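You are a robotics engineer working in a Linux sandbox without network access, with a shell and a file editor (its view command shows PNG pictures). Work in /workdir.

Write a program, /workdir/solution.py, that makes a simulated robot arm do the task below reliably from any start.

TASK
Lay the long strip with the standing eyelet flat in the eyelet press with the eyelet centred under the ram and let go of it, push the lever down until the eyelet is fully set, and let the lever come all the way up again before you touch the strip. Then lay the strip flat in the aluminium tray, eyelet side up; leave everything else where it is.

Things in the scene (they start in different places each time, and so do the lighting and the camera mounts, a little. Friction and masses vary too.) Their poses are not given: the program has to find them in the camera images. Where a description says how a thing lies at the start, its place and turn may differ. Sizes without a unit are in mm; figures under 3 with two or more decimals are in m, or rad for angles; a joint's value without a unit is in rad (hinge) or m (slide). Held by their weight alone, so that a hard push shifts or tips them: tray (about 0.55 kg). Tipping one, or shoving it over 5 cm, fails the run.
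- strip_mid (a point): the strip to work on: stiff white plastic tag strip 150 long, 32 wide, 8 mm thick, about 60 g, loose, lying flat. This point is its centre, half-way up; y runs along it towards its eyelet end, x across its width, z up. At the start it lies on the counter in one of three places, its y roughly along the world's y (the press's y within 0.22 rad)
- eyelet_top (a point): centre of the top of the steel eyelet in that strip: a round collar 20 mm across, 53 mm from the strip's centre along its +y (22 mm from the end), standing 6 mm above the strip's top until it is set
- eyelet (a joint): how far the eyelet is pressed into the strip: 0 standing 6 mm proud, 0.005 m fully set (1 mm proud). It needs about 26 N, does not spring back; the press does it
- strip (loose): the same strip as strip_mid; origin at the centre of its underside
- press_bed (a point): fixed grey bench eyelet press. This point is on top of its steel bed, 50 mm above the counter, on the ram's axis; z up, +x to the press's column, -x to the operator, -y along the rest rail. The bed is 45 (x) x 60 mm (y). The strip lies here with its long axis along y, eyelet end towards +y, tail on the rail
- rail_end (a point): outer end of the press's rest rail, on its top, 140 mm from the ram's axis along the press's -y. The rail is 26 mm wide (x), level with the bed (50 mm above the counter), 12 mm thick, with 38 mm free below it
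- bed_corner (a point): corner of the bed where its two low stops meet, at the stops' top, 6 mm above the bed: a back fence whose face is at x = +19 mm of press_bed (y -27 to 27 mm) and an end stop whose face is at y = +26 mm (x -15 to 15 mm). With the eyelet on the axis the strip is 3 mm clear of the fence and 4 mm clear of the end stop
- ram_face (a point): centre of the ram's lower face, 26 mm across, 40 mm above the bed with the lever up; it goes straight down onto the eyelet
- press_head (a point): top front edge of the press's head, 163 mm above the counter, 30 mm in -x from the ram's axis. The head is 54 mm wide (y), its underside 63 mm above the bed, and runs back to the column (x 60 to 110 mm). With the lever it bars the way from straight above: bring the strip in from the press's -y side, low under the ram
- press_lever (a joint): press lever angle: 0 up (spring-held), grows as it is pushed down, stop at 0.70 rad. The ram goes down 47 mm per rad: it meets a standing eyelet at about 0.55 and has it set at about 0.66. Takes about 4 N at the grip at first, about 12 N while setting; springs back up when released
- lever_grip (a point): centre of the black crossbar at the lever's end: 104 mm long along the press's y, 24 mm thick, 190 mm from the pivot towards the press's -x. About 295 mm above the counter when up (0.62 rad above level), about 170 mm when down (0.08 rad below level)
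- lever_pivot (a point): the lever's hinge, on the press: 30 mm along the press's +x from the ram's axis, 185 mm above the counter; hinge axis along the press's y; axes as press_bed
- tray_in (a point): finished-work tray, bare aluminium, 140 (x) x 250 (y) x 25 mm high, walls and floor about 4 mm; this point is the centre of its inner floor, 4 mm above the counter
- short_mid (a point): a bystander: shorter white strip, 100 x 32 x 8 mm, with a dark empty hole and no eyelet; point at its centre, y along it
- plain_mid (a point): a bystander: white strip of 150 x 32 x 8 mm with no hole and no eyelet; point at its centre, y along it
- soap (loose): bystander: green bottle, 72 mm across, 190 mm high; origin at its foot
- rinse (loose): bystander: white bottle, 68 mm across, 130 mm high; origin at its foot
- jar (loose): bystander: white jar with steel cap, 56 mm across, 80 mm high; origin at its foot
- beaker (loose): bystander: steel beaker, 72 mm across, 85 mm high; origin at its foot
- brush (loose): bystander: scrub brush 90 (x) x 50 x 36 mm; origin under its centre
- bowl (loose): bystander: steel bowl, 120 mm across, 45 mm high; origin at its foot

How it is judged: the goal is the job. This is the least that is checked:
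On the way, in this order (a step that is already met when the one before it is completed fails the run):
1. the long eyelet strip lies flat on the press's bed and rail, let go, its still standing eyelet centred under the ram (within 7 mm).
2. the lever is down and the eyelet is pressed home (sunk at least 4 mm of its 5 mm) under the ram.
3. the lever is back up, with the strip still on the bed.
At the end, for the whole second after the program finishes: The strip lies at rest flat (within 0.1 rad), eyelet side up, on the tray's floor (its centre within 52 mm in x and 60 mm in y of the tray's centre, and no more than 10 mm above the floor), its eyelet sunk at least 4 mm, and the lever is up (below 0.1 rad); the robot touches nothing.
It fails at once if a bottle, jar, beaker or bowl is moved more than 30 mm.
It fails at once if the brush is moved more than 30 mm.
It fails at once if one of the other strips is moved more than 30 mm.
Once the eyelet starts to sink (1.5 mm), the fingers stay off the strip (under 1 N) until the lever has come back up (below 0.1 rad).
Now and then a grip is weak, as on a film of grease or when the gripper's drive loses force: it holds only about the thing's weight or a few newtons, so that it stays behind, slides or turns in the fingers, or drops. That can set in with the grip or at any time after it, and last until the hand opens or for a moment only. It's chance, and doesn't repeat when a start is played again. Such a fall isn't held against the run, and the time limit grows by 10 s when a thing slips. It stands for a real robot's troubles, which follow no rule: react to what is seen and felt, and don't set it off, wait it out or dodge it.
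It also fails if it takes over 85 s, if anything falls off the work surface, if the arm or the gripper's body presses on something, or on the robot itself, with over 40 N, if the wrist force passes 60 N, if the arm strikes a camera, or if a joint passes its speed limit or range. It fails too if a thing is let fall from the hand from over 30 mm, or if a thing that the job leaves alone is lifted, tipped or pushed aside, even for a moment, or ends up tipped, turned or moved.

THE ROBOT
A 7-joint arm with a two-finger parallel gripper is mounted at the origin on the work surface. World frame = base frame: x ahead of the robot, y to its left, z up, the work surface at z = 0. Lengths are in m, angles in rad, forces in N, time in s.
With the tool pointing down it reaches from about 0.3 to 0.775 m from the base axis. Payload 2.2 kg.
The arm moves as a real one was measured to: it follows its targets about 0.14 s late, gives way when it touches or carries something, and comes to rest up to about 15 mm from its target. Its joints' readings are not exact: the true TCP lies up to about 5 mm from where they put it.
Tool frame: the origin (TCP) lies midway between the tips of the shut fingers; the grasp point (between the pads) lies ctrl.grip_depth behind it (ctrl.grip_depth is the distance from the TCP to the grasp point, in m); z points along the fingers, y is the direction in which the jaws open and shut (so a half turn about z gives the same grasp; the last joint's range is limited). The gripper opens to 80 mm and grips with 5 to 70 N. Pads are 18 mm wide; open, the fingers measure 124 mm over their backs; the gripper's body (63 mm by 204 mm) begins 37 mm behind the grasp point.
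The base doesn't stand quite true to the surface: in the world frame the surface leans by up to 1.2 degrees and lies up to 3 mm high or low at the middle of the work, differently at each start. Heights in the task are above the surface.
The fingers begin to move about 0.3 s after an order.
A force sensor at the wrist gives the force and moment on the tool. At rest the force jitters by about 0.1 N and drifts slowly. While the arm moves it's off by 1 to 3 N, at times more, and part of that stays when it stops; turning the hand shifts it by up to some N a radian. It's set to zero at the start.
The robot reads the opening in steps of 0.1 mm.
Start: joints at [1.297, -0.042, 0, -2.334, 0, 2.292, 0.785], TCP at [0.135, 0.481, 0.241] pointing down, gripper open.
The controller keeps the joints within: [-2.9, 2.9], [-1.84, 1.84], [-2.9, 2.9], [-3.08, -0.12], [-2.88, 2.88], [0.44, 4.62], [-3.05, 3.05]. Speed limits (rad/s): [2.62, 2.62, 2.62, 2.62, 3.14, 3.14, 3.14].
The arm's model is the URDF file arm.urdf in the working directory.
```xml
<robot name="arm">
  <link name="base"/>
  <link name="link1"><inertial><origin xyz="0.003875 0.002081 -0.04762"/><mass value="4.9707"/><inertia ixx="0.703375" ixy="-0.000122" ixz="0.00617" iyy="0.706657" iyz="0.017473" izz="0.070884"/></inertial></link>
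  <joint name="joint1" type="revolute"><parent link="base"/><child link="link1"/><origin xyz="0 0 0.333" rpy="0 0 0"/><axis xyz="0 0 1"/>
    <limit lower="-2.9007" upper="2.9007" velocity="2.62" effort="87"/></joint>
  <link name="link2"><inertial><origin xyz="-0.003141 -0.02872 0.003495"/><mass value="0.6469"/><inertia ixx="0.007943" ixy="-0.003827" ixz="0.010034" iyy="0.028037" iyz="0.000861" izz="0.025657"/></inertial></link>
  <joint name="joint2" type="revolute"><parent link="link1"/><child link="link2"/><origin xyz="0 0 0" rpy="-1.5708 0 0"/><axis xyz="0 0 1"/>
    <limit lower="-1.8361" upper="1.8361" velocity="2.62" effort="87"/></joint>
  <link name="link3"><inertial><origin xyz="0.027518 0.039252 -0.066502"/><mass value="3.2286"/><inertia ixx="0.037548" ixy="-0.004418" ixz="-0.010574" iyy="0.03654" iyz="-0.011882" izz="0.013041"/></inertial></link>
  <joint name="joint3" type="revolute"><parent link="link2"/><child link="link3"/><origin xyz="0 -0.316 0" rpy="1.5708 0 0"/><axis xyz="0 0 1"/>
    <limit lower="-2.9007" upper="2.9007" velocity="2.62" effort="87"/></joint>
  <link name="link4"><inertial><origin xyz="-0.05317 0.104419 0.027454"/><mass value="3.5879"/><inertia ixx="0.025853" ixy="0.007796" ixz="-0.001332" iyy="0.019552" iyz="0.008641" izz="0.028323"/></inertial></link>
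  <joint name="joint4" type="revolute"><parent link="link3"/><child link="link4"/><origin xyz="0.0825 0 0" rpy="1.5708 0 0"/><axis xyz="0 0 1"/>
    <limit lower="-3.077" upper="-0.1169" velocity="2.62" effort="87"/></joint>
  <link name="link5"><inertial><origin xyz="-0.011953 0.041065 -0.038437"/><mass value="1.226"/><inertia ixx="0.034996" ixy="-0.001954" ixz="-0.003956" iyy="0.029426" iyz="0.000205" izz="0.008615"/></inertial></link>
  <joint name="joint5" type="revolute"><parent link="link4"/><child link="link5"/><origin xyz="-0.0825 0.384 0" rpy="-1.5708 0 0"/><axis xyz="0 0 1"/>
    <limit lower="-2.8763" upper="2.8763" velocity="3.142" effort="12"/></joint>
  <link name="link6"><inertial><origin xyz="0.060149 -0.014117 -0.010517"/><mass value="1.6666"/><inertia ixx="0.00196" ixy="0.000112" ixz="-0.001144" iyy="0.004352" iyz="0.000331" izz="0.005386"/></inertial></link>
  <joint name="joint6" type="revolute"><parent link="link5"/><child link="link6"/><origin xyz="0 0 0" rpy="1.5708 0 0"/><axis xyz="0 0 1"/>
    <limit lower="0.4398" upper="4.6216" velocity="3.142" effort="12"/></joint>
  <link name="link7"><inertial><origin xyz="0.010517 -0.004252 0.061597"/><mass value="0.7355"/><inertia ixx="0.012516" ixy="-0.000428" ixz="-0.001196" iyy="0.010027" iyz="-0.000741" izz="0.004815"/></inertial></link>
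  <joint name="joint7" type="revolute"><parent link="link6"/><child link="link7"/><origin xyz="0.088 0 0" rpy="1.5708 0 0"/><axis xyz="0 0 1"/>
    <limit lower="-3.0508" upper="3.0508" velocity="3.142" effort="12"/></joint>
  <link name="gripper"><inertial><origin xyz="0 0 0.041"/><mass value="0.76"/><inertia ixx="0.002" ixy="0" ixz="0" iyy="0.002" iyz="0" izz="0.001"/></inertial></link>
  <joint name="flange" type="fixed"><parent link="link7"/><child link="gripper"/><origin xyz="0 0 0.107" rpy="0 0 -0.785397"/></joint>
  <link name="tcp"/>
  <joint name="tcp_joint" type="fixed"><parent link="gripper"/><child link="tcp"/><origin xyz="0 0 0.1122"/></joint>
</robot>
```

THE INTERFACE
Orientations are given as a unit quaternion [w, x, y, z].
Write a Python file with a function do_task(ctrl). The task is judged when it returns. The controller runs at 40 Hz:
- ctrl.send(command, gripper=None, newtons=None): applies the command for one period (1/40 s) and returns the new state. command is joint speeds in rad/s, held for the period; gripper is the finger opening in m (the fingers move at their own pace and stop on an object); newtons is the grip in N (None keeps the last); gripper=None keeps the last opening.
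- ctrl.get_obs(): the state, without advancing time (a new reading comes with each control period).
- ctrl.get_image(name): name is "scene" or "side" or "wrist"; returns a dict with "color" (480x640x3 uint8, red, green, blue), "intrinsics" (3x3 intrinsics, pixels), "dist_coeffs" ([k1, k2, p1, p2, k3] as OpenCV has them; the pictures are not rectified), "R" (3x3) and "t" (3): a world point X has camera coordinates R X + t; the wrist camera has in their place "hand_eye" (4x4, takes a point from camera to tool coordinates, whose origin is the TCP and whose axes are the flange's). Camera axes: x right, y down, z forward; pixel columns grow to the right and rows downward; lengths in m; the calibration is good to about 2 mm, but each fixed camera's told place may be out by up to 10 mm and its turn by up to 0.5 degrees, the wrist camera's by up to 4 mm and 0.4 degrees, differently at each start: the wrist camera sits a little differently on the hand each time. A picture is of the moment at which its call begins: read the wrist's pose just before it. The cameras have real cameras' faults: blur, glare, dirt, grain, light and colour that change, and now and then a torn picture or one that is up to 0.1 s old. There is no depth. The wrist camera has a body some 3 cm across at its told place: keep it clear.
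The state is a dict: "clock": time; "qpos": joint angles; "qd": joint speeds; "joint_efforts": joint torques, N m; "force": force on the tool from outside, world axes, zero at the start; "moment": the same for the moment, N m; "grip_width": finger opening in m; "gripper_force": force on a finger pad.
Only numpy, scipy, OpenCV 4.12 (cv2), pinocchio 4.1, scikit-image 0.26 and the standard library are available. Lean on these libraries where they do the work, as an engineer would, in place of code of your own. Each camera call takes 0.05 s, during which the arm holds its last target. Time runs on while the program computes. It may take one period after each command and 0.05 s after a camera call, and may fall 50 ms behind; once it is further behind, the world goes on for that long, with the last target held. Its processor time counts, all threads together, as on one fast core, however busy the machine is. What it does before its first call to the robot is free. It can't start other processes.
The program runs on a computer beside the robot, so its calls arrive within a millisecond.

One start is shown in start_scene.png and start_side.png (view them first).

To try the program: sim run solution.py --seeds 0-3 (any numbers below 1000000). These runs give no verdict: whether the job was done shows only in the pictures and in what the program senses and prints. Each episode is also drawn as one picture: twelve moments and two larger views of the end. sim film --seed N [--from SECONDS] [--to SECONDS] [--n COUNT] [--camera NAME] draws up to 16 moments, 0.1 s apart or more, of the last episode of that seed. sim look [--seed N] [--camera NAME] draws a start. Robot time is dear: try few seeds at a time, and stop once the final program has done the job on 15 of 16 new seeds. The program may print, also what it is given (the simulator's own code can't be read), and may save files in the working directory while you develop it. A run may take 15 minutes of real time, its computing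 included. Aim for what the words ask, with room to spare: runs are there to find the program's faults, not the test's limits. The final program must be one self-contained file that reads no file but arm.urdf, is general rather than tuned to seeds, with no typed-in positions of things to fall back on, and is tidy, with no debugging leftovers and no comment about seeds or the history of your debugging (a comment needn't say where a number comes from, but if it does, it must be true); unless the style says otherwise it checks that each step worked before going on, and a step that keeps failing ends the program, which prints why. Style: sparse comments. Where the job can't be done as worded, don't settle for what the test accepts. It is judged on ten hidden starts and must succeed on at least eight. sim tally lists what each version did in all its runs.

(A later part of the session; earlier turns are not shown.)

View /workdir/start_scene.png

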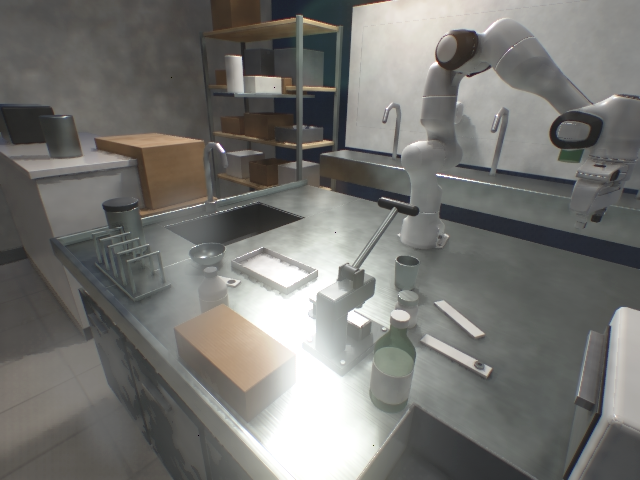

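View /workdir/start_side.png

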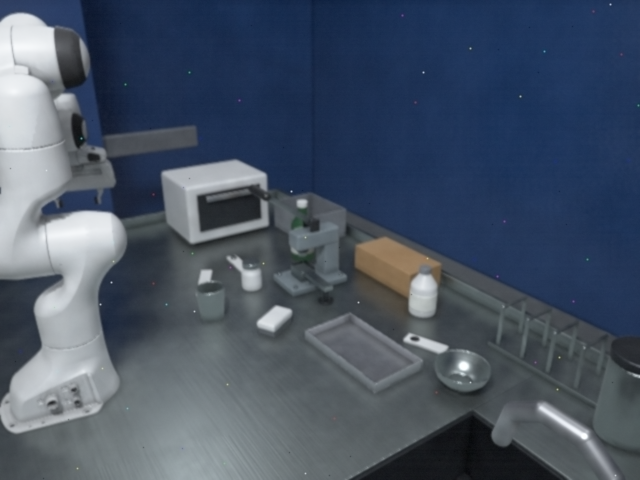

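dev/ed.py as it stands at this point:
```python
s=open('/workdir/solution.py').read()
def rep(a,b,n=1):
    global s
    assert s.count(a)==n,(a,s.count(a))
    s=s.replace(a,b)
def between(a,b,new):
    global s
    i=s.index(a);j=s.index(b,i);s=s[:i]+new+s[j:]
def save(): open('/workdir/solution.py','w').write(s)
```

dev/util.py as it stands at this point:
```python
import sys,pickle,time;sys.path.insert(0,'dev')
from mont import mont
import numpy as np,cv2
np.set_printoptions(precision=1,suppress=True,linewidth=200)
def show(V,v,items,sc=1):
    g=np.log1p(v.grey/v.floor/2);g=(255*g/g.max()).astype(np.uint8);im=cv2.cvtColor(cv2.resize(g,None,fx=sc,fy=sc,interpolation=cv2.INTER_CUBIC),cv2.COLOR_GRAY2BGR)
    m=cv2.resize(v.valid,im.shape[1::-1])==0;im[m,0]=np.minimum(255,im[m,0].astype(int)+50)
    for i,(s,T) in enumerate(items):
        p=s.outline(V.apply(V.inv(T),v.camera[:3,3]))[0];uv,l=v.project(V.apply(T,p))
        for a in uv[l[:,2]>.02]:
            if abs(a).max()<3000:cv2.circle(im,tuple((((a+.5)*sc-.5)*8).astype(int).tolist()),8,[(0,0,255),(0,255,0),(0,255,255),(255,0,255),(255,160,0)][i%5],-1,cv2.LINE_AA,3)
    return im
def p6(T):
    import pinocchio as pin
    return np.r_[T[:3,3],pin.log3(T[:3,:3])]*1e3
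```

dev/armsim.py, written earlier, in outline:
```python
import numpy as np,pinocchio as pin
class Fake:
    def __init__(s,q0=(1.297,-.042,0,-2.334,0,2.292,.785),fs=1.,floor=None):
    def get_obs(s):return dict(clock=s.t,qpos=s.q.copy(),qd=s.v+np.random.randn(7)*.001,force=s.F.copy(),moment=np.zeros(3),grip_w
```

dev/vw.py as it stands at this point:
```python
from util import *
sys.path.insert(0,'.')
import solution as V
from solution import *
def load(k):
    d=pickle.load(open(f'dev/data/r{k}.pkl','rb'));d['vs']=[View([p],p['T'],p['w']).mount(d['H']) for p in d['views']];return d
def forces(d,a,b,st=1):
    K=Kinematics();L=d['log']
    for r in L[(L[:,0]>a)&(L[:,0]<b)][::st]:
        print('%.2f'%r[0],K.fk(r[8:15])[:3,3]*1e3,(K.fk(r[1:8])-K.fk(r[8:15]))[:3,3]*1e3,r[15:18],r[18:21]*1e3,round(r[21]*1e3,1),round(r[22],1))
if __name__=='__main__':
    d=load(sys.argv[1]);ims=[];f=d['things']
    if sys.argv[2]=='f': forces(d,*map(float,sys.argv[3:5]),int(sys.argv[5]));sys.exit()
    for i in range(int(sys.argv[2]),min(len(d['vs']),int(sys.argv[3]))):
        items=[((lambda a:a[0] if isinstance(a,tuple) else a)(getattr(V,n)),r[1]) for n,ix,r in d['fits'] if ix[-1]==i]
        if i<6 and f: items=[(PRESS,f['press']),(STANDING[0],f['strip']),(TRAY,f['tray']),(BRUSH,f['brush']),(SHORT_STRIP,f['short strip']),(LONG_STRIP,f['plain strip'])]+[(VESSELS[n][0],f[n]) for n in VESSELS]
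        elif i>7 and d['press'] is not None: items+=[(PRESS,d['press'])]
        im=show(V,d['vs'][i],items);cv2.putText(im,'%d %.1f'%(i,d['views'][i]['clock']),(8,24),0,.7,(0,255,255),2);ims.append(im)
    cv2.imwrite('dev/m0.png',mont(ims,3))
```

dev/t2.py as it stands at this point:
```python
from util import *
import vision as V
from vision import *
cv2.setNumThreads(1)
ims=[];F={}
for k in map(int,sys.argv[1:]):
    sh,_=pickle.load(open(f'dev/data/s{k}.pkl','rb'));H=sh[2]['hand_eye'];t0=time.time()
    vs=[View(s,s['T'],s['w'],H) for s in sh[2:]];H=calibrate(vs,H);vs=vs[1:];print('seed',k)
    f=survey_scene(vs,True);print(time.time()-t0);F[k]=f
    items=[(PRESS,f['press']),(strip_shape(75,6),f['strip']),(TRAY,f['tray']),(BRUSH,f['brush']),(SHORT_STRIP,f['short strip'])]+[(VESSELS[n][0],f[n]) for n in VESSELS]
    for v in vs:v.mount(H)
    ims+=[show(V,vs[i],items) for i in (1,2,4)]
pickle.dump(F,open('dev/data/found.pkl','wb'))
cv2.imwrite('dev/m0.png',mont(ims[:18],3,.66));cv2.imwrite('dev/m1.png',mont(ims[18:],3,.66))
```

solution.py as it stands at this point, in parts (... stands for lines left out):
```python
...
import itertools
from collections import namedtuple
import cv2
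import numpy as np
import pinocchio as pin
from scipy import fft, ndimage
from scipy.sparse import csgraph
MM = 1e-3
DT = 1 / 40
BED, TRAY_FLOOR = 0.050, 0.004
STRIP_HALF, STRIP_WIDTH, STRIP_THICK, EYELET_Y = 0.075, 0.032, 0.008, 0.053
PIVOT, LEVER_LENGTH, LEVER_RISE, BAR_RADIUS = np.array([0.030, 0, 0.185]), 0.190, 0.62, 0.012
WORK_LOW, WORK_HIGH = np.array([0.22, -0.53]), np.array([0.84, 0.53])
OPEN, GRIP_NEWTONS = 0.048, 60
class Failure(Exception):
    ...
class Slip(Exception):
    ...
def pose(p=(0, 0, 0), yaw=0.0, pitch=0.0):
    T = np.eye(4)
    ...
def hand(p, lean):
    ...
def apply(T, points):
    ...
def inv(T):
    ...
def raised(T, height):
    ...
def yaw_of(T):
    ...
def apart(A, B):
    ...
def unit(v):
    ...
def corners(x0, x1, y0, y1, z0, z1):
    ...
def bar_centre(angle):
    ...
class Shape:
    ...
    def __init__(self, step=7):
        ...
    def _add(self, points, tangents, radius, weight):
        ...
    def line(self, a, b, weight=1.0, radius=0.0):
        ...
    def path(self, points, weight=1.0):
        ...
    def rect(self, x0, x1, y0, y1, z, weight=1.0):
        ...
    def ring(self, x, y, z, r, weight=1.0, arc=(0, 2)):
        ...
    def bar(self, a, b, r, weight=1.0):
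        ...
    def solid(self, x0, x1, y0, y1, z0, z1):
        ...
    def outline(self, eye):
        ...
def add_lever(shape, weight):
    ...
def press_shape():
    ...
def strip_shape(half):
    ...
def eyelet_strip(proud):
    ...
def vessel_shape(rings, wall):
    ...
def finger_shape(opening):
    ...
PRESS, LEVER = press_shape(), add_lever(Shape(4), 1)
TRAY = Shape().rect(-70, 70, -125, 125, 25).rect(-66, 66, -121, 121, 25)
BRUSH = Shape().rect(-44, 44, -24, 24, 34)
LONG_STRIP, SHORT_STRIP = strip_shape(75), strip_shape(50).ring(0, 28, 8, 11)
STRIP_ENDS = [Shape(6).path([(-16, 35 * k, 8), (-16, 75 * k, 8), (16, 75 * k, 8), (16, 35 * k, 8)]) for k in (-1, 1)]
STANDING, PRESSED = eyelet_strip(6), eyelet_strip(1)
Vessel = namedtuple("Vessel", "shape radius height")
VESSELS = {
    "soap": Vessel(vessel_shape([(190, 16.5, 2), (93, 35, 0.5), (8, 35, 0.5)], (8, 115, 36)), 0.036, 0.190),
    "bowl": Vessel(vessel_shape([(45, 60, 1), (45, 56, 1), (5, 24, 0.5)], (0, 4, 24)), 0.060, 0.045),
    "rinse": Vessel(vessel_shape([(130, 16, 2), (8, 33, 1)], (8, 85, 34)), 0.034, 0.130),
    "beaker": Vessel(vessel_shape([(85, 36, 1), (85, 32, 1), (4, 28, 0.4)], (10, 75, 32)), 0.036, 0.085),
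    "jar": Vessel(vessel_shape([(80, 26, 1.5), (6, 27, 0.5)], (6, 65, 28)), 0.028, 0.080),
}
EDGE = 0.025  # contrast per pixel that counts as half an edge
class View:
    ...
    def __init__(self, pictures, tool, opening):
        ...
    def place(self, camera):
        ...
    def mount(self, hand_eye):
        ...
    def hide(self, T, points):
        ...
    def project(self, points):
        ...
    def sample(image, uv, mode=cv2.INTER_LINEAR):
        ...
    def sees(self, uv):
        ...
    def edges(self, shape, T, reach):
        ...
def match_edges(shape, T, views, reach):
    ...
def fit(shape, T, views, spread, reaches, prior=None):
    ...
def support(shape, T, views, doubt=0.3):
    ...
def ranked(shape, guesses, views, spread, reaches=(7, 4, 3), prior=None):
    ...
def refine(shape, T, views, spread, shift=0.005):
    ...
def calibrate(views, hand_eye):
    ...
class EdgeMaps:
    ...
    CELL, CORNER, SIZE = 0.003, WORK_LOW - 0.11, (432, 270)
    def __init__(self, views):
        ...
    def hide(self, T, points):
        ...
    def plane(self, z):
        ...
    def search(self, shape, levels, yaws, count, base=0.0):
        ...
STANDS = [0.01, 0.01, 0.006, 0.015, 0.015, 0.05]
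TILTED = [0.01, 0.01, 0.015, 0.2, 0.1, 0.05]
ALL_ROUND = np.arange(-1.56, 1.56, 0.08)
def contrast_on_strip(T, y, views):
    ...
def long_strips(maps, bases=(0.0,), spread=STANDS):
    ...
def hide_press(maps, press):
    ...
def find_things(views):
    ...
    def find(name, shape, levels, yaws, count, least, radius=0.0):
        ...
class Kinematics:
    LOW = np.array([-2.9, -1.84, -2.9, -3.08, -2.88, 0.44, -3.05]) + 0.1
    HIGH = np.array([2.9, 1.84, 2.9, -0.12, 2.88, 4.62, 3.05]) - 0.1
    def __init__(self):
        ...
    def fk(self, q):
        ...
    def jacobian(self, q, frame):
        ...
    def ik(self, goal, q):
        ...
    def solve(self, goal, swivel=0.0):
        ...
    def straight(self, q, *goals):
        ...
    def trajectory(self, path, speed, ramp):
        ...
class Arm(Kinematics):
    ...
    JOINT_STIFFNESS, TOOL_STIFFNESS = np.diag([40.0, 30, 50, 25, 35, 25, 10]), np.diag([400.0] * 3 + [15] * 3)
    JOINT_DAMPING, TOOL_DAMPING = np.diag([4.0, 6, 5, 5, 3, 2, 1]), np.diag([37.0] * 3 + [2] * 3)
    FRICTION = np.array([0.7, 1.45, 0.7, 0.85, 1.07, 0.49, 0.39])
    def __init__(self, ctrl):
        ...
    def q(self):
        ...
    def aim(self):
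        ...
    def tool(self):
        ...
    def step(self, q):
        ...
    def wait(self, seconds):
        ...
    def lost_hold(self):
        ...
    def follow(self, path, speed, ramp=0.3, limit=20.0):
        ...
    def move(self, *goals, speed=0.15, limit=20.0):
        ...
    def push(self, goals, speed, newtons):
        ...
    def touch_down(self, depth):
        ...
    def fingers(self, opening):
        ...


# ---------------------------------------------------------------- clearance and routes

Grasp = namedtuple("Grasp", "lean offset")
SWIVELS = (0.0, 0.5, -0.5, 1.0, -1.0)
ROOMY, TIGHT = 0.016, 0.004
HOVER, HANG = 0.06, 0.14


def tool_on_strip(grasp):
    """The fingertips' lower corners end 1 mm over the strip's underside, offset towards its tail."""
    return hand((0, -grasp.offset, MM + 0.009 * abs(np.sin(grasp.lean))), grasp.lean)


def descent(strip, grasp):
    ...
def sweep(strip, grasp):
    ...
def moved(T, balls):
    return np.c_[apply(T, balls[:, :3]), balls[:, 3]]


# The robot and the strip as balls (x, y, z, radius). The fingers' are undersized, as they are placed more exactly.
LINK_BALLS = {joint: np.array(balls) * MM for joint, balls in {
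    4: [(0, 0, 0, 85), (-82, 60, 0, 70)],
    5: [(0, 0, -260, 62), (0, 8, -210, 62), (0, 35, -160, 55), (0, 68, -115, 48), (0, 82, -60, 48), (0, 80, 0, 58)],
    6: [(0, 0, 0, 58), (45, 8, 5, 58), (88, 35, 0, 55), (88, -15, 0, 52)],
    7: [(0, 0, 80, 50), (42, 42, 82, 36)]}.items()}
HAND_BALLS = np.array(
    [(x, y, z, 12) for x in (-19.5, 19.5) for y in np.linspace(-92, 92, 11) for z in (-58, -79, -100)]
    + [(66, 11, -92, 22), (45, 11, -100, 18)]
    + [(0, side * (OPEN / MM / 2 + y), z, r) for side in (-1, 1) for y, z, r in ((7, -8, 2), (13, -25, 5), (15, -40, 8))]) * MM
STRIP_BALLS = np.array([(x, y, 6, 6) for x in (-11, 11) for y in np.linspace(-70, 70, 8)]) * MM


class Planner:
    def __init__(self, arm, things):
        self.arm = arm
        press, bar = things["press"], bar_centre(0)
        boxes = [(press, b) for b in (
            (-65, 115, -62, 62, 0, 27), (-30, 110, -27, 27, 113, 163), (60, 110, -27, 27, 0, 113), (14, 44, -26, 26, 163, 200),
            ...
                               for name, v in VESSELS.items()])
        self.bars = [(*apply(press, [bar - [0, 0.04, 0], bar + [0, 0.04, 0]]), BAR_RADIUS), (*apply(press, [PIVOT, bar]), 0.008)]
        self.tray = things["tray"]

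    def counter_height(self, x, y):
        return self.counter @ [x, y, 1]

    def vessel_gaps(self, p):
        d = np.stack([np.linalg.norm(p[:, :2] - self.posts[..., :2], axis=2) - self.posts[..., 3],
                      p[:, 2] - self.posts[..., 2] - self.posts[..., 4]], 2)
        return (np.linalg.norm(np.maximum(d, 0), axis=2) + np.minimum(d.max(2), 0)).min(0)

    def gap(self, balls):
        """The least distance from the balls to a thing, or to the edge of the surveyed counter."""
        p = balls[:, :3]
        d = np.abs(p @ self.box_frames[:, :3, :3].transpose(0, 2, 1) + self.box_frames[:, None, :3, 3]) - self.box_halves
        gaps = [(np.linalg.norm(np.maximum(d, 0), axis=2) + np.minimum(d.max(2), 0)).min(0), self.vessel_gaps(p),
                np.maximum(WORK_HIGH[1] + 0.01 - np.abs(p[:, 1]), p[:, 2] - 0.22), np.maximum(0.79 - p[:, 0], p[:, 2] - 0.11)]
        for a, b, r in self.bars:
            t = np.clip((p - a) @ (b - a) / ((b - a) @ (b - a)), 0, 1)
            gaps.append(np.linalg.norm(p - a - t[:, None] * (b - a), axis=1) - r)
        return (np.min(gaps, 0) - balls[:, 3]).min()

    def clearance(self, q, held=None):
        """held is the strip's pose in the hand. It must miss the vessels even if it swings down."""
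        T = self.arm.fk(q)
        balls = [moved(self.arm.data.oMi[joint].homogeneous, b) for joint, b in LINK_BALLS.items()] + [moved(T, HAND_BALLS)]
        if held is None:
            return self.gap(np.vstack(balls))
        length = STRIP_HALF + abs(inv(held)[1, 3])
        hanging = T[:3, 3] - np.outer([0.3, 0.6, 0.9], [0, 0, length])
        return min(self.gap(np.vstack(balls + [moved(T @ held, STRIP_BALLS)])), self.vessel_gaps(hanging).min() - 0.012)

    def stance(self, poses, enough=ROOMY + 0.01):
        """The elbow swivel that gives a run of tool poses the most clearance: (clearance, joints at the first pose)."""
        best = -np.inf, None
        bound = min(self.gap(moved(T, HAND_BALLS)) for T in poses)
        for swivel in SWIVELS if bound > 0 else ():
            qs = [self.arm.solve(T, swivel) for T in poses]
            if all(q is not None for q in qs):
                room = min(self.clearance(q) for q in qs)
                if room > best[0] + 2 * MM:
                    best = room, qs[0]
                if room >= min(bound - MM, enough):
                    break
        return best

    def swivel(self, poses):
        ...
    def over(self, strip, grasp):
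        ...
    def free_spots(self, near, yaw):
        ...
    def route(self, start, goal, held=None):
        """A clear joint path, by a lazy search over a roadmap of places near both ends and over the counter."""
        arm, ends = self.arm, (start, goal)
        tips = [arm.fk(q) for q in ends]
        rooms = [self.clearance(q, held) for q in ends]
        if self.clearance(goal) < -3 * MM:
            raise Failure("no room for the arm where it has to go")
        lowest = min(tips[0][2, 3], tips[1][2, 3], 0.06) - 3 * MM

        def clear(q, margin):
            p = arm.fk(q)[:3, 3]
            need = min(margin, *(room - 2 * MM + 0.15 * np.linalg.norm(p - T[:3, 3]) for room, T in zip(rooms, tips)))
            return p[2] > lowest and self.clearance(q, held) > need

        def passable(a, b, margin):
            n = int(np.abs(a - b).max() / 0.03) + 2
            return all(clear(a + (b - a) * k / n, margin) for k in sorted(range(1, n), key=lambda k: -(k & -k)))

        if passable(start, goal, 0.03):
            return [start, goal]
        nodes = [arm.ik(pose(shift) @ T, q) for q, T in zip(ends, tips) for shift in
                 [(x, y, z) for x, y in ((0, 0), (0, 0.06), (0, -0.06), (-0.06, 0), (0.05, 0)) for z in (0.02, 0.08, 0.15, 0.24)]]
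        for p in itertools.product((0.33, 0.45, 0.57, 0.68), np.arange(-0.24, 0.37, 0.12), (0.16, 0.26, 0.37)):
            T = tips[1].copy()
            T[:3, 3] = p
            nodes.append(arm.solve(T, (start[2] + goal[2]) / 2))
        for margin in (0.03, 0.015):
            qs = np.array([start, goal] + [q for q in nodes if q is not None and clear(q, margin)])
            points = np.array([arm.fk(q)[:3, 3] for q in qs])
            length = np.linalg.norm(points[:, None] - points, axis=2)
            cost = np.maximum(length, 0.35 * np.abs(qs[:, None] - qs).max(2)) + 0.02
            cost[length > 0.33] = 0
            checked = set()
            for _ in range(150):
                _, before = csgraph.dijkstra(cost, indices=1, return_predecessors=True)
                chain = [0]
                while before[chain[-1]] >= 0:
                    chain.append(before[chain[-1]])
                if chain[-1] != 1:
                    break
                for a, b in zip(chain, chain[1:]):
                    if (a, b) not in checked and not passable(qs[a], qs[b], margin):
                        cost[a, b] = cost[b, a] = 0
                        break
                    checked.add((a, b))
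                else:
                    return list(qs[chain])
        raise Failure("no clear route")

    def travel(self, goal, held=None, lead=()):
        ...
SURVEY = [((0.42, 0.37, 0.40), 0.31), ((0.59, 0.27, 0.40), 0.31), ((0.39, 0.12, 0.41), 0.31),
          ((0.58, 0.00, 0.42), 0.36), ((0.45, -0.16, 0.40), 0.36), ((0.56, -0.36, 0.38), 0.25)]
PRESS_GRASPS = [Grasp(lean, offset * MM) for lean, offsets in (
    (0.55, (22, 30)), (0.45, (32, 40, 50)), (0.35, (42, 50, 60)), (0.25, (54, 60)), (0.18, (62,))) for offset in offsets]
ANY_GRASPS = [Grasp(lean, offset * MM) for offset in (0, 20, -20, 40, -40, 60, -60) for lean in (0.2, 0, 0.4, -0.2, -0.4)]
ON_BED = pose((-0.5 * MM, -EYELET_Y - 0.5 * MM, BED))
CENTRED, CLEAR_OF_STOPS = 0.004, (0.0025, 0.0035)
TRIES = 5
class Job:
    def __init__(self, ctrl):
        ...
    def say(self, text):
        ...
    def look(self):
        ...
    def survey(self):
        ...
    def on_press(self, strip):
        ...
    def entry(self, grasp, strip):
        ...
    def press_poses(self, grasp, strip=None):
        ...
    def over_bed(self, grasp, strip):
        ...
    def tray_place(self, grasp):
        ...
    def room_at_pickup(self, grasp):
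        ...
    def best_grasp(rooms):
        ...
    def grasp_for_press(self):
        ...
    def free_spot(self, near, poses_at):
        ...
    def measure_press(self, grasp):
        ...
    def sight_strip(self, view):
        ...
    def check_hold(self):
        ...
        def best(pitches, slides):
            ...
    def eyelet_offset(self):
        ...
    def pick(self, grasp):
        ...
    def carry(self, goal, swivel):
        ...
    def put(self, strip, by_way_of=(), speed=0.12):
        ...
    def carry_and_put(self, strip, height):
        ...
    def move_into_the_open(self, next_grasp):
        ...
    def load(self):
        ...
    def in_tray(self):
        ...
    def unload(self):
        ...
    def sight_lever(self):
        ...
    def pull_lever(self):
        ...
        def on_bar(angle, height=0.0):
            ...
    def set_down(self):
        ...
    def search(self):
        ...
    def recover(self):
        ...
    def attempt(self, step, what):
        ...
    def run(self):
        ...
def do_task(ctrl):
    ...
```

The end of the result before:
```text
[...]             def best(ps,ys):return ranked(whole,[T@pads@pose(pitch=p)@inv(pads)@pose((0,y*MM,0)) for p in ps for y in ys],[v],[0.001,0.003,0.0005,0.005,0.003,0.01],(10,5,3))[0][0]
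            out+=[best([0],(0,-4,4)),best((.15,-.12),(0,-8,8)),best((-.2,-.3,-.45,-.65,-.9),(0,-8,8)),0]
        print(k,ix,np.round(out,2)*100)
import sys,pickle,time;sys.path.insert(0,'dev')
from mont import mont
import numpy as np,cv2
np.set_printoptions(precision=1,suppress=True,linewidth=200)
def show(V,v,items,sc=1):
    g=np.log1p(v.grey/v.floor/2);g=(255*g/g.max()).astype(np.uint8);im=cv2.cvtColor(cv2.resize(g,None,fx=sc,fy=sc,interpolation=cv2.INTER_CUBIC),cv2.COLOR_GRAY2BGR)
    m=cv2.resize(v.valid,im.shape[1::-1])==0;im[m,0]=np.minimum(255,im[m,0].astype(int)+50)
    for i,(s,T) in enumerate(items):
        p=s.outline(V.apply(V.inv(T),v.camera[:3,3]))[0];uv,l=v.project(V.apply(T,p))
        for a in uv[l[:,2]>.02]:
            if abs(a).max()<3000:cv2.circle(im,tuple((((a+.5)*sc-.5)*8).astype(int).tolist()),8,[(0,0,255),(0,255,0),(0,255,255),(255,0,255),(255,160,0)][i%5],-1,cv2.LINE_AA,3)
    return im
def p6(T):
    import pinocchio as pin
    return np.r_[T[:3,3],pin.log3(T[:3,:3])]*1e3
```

```bash
cd /workdir && cp solution.py dev/sol_before_swing.py && cat > /tmp/e1.py <<'P'
import sys; sys.path.insert(0,'/workdir/dev')
from ed import *
between('''    def vessel_gaps(self, p):''','''    def stance(self''','''    def gap(self, balls):
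        """The least distance from the balls to a thing, or to the edge of the surveyed counter."""
        p = balls[:, :3]
        to_boxes = np.abs(p @ self.box_frames[:, :3, :3].transpose(0, 2, 1) + self.box_frames[:, None, :3, 3]) - self.box_halves
        to_posts = np.stack([np.linalg.norm(p[:, :2] - self.posts[..., :2], axis=2) - self.posts[..., 3],
                             p[:, 2] - self.posts[..., 2] - self.posts[..., 4]], 2)
        gaps = [(np.linalg.norm(np.maximum(d, 0), axis=2) + np.minimum(d.max(2), 0)).min(0) for d in (to_boxes, to_posts)]
        gaps += [np.maximum(WORK_HIGH[1] + 0.01 - np.abs(p[:, 1]), p[:, 2] - 0.22), np.maximum(0.79 - p[:, 0], p[:, 2] - 0.11)]
        for a, b, r in self.bars:
            t = np.clip((p - a) @ (b - a) / ((b - a) @ (b - a)), 0, 1)
            gaps.append(np.linalg.norm(p - a - t[:, None] * (b - a), axis=1) - r)
        return (np.min(gaps, 0) - balls[:, 3]).min()

    def clearance(self, q, held=None):
        """held is the strip's pose in the hand."""
        T = self.arm.fk(q)
        balls = [moved(self.arm.data.oMi[joint].homogeneous, b) for joint, b in LINK_BALLS.items()] + [moved(T, HAND_BALLS)]
        return self.gap(np.vstack(balls if held is None else balls + [moved(T @ held, STRIP_BALLS)]))

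    def swing_room(self, q, held):
        """Clearance of the held strip, should its long end swing down in the fingers."""
        if held is None:
            return np.inf
        T, offset = self.arm.fk(q), -inv(held)[1, 3]
        along = np.copysign(1, offset) * (T @ held)[:3, 1]
        points = T[:3, 3] + (STRIP_HALF + abs(offset)) * SWING @ np.array([along, [0, 0, -1]])
        points[:, 2] = np.maximum(points[:, 2], self.counter_height(*T[:2, 3]) + STRIP_WIDTH / 2)
        return self.gap(np.c_[points, np.full(len(points), STRIP_WIDTH / 2)])

''')
rep('''STRIP_BALLS = np.array([(x, y, 6, 6) for x in (-11, 11) for y in np.linspace(-70, 70, 8)]) * MM
''','''STRIP_BALLS = np.array([(x, y, 6, 6) for x in (-11, 11) for y in np.linspace(-70, 70, 8)]) * MM
SWING = np.array([(r * np.cos(a), r * np.sin(a)) for r in (0.3, 0.6, 0.9) for a in np.linspace(0.4, 1.6, 4)])
''')
rep('''        rooms = [self.clearance(q, held) for q in ends]
''','''        rooms, swings = [self.clearance(q, held) for q in ends], [self.swing_room(q, held) for q in ends]
''')
between('''        def clear(q, margin):''','''        nodes = [''','''        def clear(q, margins):
            """The margins, for the robot and for a swinging strip, taper to what there is at the route's ends."""
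            p = arm.fk(q)[:3, 3]
            need = min(margins[0], *(room - 2 * MM + 0.15 * np.linalg.norm(p - T[:3, 3]) for room, T in zip(rooms, tips)))
            swing = min(margins[1], *(room - 4 * MM + 0.3 * np.linalg.norm(p[:2] - T[:2, 3]) for room, T in zip(swings, tips)))
            return p[2] > lowest and self.swing_room(q, held) > swing and self.clearance(q, held) > need

        def passable(a, b, margins):
            n = int(np.abs(a - b).max() / 0.03) + 2
            return all(clear(a + (b - a) * k / n, margins) for k in sorted(range(1, n), key=lambda k: -(k & -k)))

        if passable(start, goal, MARGINS[0]):
            return [start, goal]
''')
rep('''        for margin in (0.03, 0.015):
            qs = np.array([start, goal] + [q for q in nodes if q is not None and clear(q, margin)])''','''        for margins in MARGINS:
            qs = np.array([start, goal] + [q for q in nodes if q is not None and clear(q, margins)])''')
rep('passable(qs[a], qs[b], margin)','passable(qs[a], qs[b], margins)')
rep('''HOVER, HANG = 0.06, 0.14
''','''MARGINS = (0.03, 0.025), (0.015, 0.012), (0.015, -0.02)
HOVER, HANG = 0.06, 0.14
''')
save()
P
python3 /tmp/e1.py; cat > dev/t9.py <<'P'
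from util import *
sys.path.insert(0,'.')
import importlib,os
V=importlib.import_module(sys.argv[1]); globals().update({k:v for k,v in vars(V).items() if not k.startswith('__')})
import solution as N
from armsim import Fake
if not os.path.exists('dev/data/things.pkl'):
    F={}
    for k in range(12):
        sh,_=pickle.load(open(f'dev/data/s{k}.pkl','rb'));H=sh[2]['hand_eye']
        vs=[View([s],s['T'],s['w']) for s in sh[3:]];H=calibrate(vs,H);vs=[v.mount(H) for v in vs]
        try:F[k]=find_things(vs)
        except Failure as e: print(k,e)
    pickle.dump(F,open('dev/data/things.pkl','wb'))
F=pickle.load(open('dev/data/things.pkl','rb'))
class A(Arm):
    def follow(s,path,speed,ramp=.3,limit=20):
        s.plan=s.trajectory(path,speed,ramp);s.speed=speed;s.n=len(path);s.recent=[s.plan[-1]]*3
for k,f in F.items():
    j=Job(Fake());j.arm=A(Fake());j.things=f;j.press=f['press'];j.strip=f['strip'];j.plan=Planner(j.arm,f);P=N.Planner(j.arm,f)
    g,d=j.grasp_for_press();rp,qp=j.plan.stance(j.press_poses(g));held=inv(tool_on_strip(g));out=[]
    if not d: j.strip=j.free_spot(j.strip,lambda T:(descent(T,g),))
    def go(q0,q1,lead):
        j.arm.recent=[q0]*3;t=time.time()
        try:j.plan.travel(q1,held,[raised(j.arm.aim,.02)] if lead else [])
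        except Failure as e: out.append(str(e));return
        t=time.time()-t;pl=j.arm.plan
        out.append('cpu %.2f T %.1f v %.2f zmax %3.0f swing %3.0f body %3.0f'%(t,len(pl)/40,j.arm.speed,1e3*max(j.arm.fk(q)[2,3] for q in pl),1e3*min(P.swing_room(q,held) for q in pl),1e3*min(P.clearance(q,held) for q in pl)))
    q0=j.room_at_pickup(g)[1];go(j.arm.ik(raised(j.strip@tool_on_strip(g),.04),q0),qp,1)
    spot=j.free_spot(j.arm.fk(qp),lambda T:(descent(T,g),sweep(T,g)));ps=sweep(spot,g);go(qp,j.arm.solve(ps[0],j.plan.swivel(ps)),0)
    room,q,place=j.tray_place(g);go(j.arm.ik(j.press_poses(g)[1],qp),j.arm.solve(raised(place@tool_on_strip(g),HANG),q[2]),1)
    print(k,' | '.join(out))
P
python3 dev/t9.py sol_before_swing; python3 dev/t9.py solution
```

```text
9 can't find the bowl
0 cpu 0.03 T 1.3 v 0.30 zmax 169 swing -19 body  14 | cpu 0.02 T 1.2 v 0.16 zmax 169 swing -21 body  13 | cpu 0.10 T 1.8 v 0.41 zmax 148 swing -29 body  11
1 cpu 0.17 T 2.0 v 0.42 zmax 257 swing  -8 body  14 | cpu 0.12 T 2.0 v 0.42 zmax 258 swing  -8 body -12 | cpu 0.02 T 1.3 v 0.31 zmax 150 swing -29 body  11
2 cpu 0.17 T 2.3 v 0.42 zmax 359 swing  -5 body  13 | cpu 0.07 T 1.1 v 0.21 zmax 171 swing  11 body   7 | cpu 0.02 T 1.5 v 0.42 zmax 144 swing -28 body  11
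0 cpu 0.10 T 1.5 v 0.34 zmax 169 swing -13 body  14 | cpu 0.08 T 1.4 v 0.28 zmax 170 swing -12 body  14 | cpu 0.15 T 1.9 v 0.42 zmax 241 swing -29 body  11
1 cpu 0.20 T 2.3 v 0.42 zmax 353 swing  14 body  14 | cpu 0.19 T 2.2 v 0.42 zmax 355 swing  -8 body -12 | cpu 0.08 T 1.4 v 0.32 zmax 162 swing -29 body  11
2 cpu 0.22 T 2.5 v 0.42 zmax 362 swing  14 body  13 | cpu 0.07 T 1.1 v 0.21 zmax 184 swing  14 body   7 | cpu 0.09 T 1.5 v 0.42 zmax 155 swing -28 body  11
Traceback (most recent call last):
  File "/workdir/dev/t9.py", line 21, in <module>
    g,d=j.grasp_for_press();rp,qp=j.plan.stance(j.press_poses(g));held=inv(tool_on_strip(g));out=[]
        ~~~~~~~~~~~~~~~~~^^
  File "/workdir/dev/sol_before_swing.py", line 908, in grasp_for_press
    raise Failure("no room for the hand at the press")
sol_before_swing.Failure: no room for the hand at the press
Traceback (most recent call last):
  File "/workdir/dev/t9.py", line 21, in <module>
    g,d=j.grasp_for_press();rp,qp=j.plan.stance(j.press_poses(g));held=inv(tool_on_strip(g));out=[]
        ~~~~~~~~~~~~~~~~~^^
  File "/workdir/solution.py", line 915, in grasp_for_press
    raise Failure("no room for the hand at the press")
solution.Failure: no room for the hand at the press
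```

```bash
cd /workdir && cat > dev/t10.py <<'P'
from vw import *
F=pickle.load(open('dev/data/things.pkl','rb'))
for k in (0,1,2,3,4,5,6,7,8,9,10):
    d=load(k);f=d['things']
    if not f or k not in F: continue
    print(k,{n:round(apart(f[n],F[k][n])*1e3) for n in f})
sh,_=pickle.load(open(f'dev/data/s3.pkl','rb'))
print([s['T'][:3,3].round(2).tolist() for s in sh[3:]])
# scores on the current surveys
import solution as S
r0=S.ranked
def r1(shape,g,v,*a,**k):
    r=r0(shape,g,v,*a,**k)
    n=[n for n,x in VESSELS.items() if x.shape is shape]+[n for n in('TRAY','BRUSH','SHORT_STRIP','PRESS') if getattr(S,n) is shape]
    if n and r and len(a)==1:
        o=[s for s,T in r if apart(T,r[0][1])>.025]
        print(' %s %.2f/%.2f'%(n[0][:5],r[0][0],o[0] if o else 0),end='')
    return r
S.ranked=r1
for k in range(11):
    d=load(k);print(k,end='');find_things(d['vs'][:6]);print()
P
python3 dev/t10.py
```

```text
0 {'press': 4, 'strip': 4, 'plain strip': 5, 'tray': 3, 'brush': 4, 'short strip': 3, 'soap': 3, 'bowl': 4, 'rinse': 5, 'beaker': 4, 'jar': 4}
1 {'press': 1, 'strip': 1, 'plain strip': 1, 'tray': 4, 'brush': 1, 'short strip': 1, 'soap': 1, 'bowl': 23, 'rinse': 2, 'beaker': 0, 'jar': 2}
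2 {'press': 3, 'strip': 3, 'plain strip': 3, 'tray': 2, 'brush': 3, 'short strip': 3, 'soap': 4, 'bowl': 206, 'rinse': 430, 'beaker': 3, 'jar': 3}
3 {'press': 2, 'strip': 0, 'plain strip': 0, 'tray': 1, 'brush': 0, 'short strip': 1, 'soap': 1, 'bowl': 231, 'rinse': 252, 'beaker': 1, 'jar': 0}
4 {'press': 2, 'strip': 1, 'plain strip': 0, 'tray': 1, 'brush': 0, 'short strip': 2, 'soap': 2, 'bowl': 3, 'rinse': 0, 'beaker': 0, 'jar': 470}
5 {'press': 3, 'strip': 3, 'plain strip': 3, 'tray': 3, 'brush': 3, 'short strip': 3, 'soap': 3, 'bowl': 843, 'rinse': 3, 'beaker': 3, 'jar': 3}
6 {'press': 3, 'strip': 2, 'plain strip': 1, 'tray': 5, 'brush': 3, 'short strip': 3, 'soap': 3, 'bowl': 202, 'rinse': 3, 'beaker': 3, 'jar': 3}
7 {'press': 2, 'strip': 3, 'plain strip': 4, 'tray': 3, 'brush': 3, 'short strip': 3, 'soap': 4, 'bowl': 952, 'rinse': 4, 'beaker': 3, 'jar': 3}
8 {'press': 2, 'strip': 2, 'plain strip': 2, 'tray': 2, 'brush': 2, 'short strip': 2, 'soap': 2, 'bowl': 1, 'rinse': 5, 'beaker': 2, 'jar': 2}
10 {'press': 4, 'strip': 2, 'plain strip': 2, 'tray': 4, 'brush': 3, 'short strip': 3, 'soap': 1, 'bowl': 3, 'rinse': 3, 'beaker': 4, 'jar': 5}
[[0.44, 0.36, 0.4], [0.56, 0.24, 0.4], [0.56, 0.02, 0.42], [0.47, -0.12, 0.4], [0.53, -0.27, 0.4]]
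0 PRESS 0.45/0.22 TRAY 0.67/0.00 BRUSH 0.65/0.29 SHORT 0.68/0.38 soap 0.52/0.28 bowl 0.49/0.14 rinse 0.50/0.26 beake 0.55/0.21 jar 0.44/0.20
1 PRESS 0.50/0.25 TRAY 0.67/0.34 BRUSH 0.69/0.38 SHORT 0.75/0.57 soap 0.50/0.30 bowl 0.45/0.25 rinse 0.55/0.36 beake 0.57/0.27 jar 0.49/0.31
2 PRESS 0.45/0.11 TRAY 0.56/0.15 BRUSH 0.70/0.30 SHORT 0.75/0.45 soap 0.56/0.21 bowl 0.55/0.17 rinse 0.32/0.29 beake 0.52/0.24 jar 0.46/0.22
3 PRESS 0.54/0.26 TRAY 0.58/0.16 BRUSH 0.71/0.27 SHORT 0.75/0.37 soap 0.59/0.20 bowl 0.40/0.24 rinse 0.53/0.32 beake 0.60/0.24 jar 0.50/0.28
4 PRESS 0.49/0.22 TRAY 0.60/0.23 BRUSH 0.61/0.32 SHORT 0.71/0.33 soap 0.51/0.24 bowl 0.58/0.18 rinse 0.50/0.16 beake 0.49/0.19 jar 0.42/0.14
5 PRESS 0.50/0.23 TRAY 0.67/0.44 BRUSH 0.62/0.38 SHORT 0.65/0.31 soap 0.57/0.29 bowl 0.40/0.24 rinse 0.50/0.33 beake 0.65/0.27 jar 0.53/0.29
6 PRESS 0.46/0.18 TRAY 0.57/0.28 BRUSH 0.58/0.40 SHORT 0.74/0.40 soap 0.50/0.20 bowl 0.36/0.18 rinse 0.48/0.23 beake 0.56/0.20 jar 0.41/0.27
7 PRESS 0.50/0.25 TRAY 0.70/0.25 BRUSH 0.67/0.38 SHORT 0.72/0.35 soap 0.49/0.29 bowl 0.57/0.23 rinse 0.47/0.31 beake 0.54/0.22 jar 0.38/0.26
8 PRESS 0.50/0.20 TRAY 0.54/0.13 BRUSH 0.56/0.38 SHORT 0.76/0.60 soap 0.50/0.25 bowl 0.59/0.19 rinse 0.43/0.29 beake 0.59/0.18 jar 0.40/0.24
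9 PRESS 0.55/0.16 TRAY 0.62/0.00 BRUSH 0.65/0.32 SHORT 0.66/0.34 soap 0.49/0.15 bowl 0.42/0.15 rinse 0.49/0.28 beake 0.59/0.19 jar 0.43/0.20
10 PRESS 0.51/0.14 TRAY 0.63/0.00 BRUSH 0.71/0.46 SHORT 0.75/0.43 soap 0.54/0.21 bowl 0.48/0.22 rinse 0.48/0.31 beake 0.58/0.22 jar 0.46/0.20
```

```bash
cd /workdir && cat > dev/t11.py <<'P'
from vw import *
for k in range(11):
    d=load(k);f=find_things(d['vs'][:6]);d=load(k)
    print(k,' '.join('%s(%d,%d)n%d'%(n[:4],*(T[:2,3]*1e3),sum(int(v.sees(v.project(apply(T,[[0,0,VESSELS[n].height if n in VESSELS else 0]]))[0])[0]) for v in d['vs'][:6])) for n,T in f.items()))
P
python3 dev/t11.py; python3 dev/vw.py 2 0 6
```

View /workdir/dev/m0.png

```text
0 pres(607,130)n4 stri(570,-197)n3 plai(424,296)n4 tray(349,-240)n2 brus(507,-67)n4 shor(591,285)n4 soap(754,275)n1 bowl(643,-446)n1 rins(750,-157)n2 beak(395,123)n3 jar(480,37)n3
1 pres(549,123)n4 stri(517,349)n4 plai(601,347)n4 tray(483,-212)n3 brus(437,-13)n3 shor(640,-299)n1 soap(714,282)n1 bowl(684,-425)n1 rins(799,-247)n1 beak(368,145)n3 jar(433,230)n4
2 pres(630,88)n4 stri(629,281)n3 plai(461,298)n4 tray(365,-358)n2 brus(427,-12)n3 shor(653,-332)n1 soap(746,242)n2 bowl(617,-458)n1 rins(457,-512)n1 beak(365,105)n3 jar(458,155)n4
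3 pres(659,78)n4 stri(460,188)n5 plai(547,390)n3 tray(523,-363)n2 brus(441,-48)n3 shor(667,-311)n1 soap(717,225)n1 bowl(682,-456)n1 rins(786,-227)n1 beak(339,98)n3 jar(580,227)n3
4 pres(604,11)n2 stri(557,389)n4 plai(645,-309)n1 tray(421,-294)n2 brus(426,-35)n3 shor(468,266)n4 soap(694,248)n2 bowl(620,-450)n1 rins(765,-167)n2 beak(331,85)n3 jar(489,161)n4
5 pres(641,13)n2 stri(528,264)n4 plai(596,-327)n2 tray(463,-248)n2 brus(485,-61)n3 shor(431,428)n3 soap(732,309)n1 bowl(679,-451)n1 rins(790,-230)n1 beak(386,48)n3 jar(479,121)n4
6 pres(606,9)n2 stri(650,233)n3 plai(470,242)n4 tray(472,-355)n2 brus(457,-66)n4 shor(618,-336)n1 soap(743,279)n1 bowl(702,-424)n1 rins(726,-211)n2 beak(334,102)n3 jar(447,126)n4
7 pres(651,8)n3 stri(379,224)n4 plai(511,320)n4 tray(522,-305)n2 brus(413,-40)n3 shor(673,-277)n1 soap(692,290)n2 bowl(683,-418)n1 rins(781,-167)n1 beak(327,78)n3 jar(487,129)n4
8 pres(580,70)n4 stri(470,211)n5 plai(579,319)n4 tray(348,-267)n2 brus(489,-74)n4 shor(596,-285)n1 soap(699,282)n1 bowl(671,-421)n1 rins(773,-217)n1 beak(380,41)n3 jar(346,138)n3
9 pres(658,42)n4 stri(556,-231)n2 plai(399,281)n4 tray(401,-216)n2 brus(496,-43)n3 shor(551,316)n4 soap(702,307)n1 bowl(657,-485)n1 rins(788,-165)n1 beak(351,41)n3 jar(490,191)n4
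10 pres(624,73)n4 stri(500,370)n4 plai(597,279)n3 tray(423,-357)n2 brus(455,-48)n3 shor(621,-273)n1 soap(705,230)n2 bowl(629,-428)n1 rins(722,-192)n2 beak(357,67)n3 jar(488,167)n3
```

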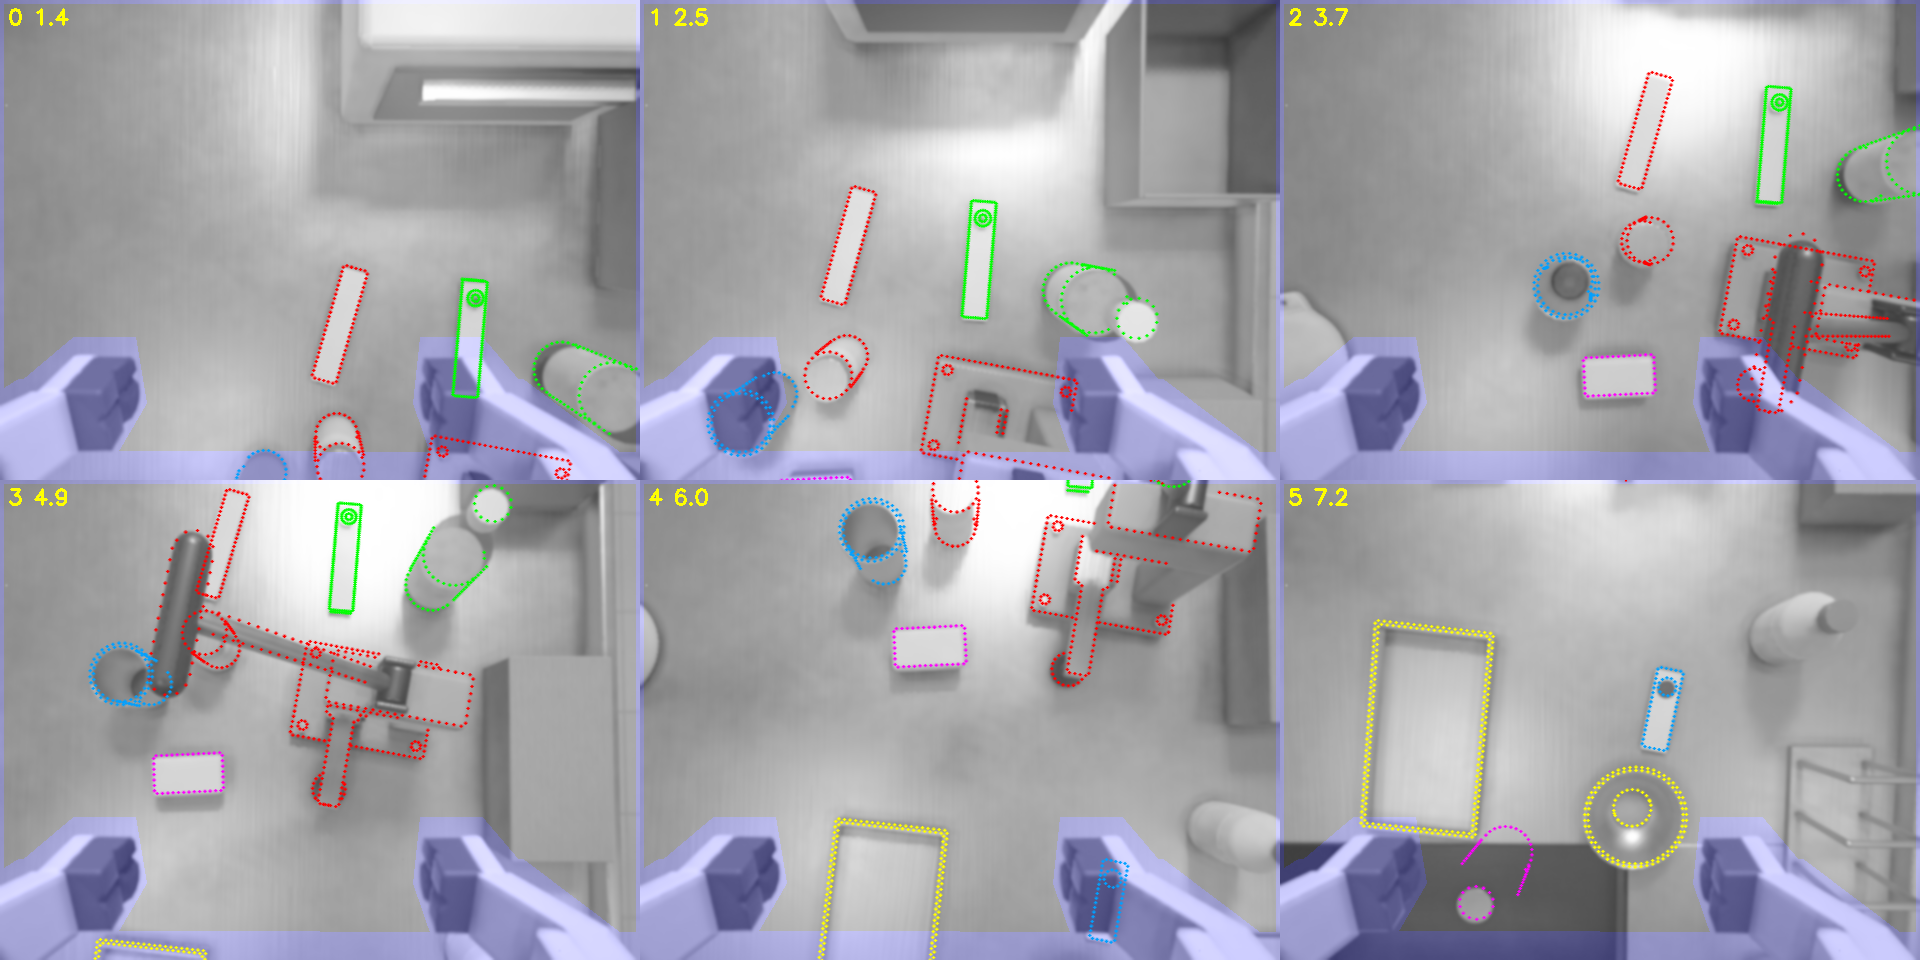

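```bash
cd /workdir && cat > dev/t12.py <<'P'
from vw import *
import solution as S
r0=S.ranked
def r1(shape,g,v,*a,**k):
    r=r0(shape,g,v,*a,**k)
    if shape is VESSELS['rinse'].shape:
        print([(T[:2,3]*1e3).round().tolist() for T in g]);print([(round(s,2),(T[:3,3]*1e3).round().tolist()) for s,T in r[:5]])
        T=pose((.79,-.24,0));g=[T@pose((x,y,0)) for x in np.arange(-.03,.031,.006) for y in np.arange(-.03,.031,.006)]
        s,T=r0(shape,g,v,*a)[0];print('true',s,T[:3,3]*1e3)
        cv2.imwrite('dev/m0.png',mont([show(V,v[i],[(shape,T)],2)[100:800,640:] for i in (4,5)],2))
    return r
S.ranked=r1
d=load(2);find_things(d['vs'][:6])
K=Kinematics()
for p,l in SURVEY+[((.66,-.2,.38),.3),((.65,-.22,.38),.3),((.68,-.2,.36),.3),((.42,-.36,.38),.25)]:print(p,K.solve(hand(p,l)))
P
python3 dev/t12.py
```

View /workdir/dev/m0.png

```text
[[458.0, -514.0], [785.0, -247.0], [833.0, -472.0], [443.0, 41.0], [800.0, 485.0], [437.0, 158.0], [833.0, -499.0], [836.0, -412.0], [770.0, 512.0], [455.0, 116.0], [734.0, -103.0], [755.0, -241.0], [833.0, -151.0], [779.0, 101.0], [833.0, -445.0], [803.0, -439.0]]
[(0.32, [458.0, -512.0, 2.0]), (0.29, [788.0, -244.0, -1.0]), (0.25, [833.0, -500.0, -0.0]), (0.21, [835.0, -439.0, 0.0]), (0.18, [835.0, -412.0, 0.0])]
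true 0.41754155811957067 [ 796.1 -239.3   -4.7]
(0.42, 0.37, 0.4) [ 0.6 -0.1  0.  -2.1  0.3  2.1 -0.3]
(0.59, 0.27, 0.4) [ 0.3  0.2  0.  -1.6  0.3  1.9 -0.5]
(0.39, 0.12, 0.41) [ 0.2 -0.5  0.  -2.4  0.3  1.9 -0.7]
(0.58, 0.0, 0.42) [-0.1  0.1  0.  -1.7  0.4  1.8 -1. ]
(0.45, -0.16, 0.4) [-0.5 -0.2  0.  -2.   0.3  1.7 -1.3]
(0.56, -0.36, 0.38) [-0.6  0.5  0.  -1.2  0.2  1.6 -1.4]
(0.66, -0.2, 0.38) [-0.4  0.5  0.  -1.1  0.3  1.6 -1.2]
(0.65, -0.22, 0.38) [-0.4  0.5  0.  -1.2  0.3  1.6 -1.2]
(0.68, -0.2, 0.36) [-0.4  0.6  0.  -1.1  0.3  1.6 -1.2]
(0.42, -0.36, 0.38) [-0.8  0.1  0.  -1.8  0.2  1.7 -1.6]
```

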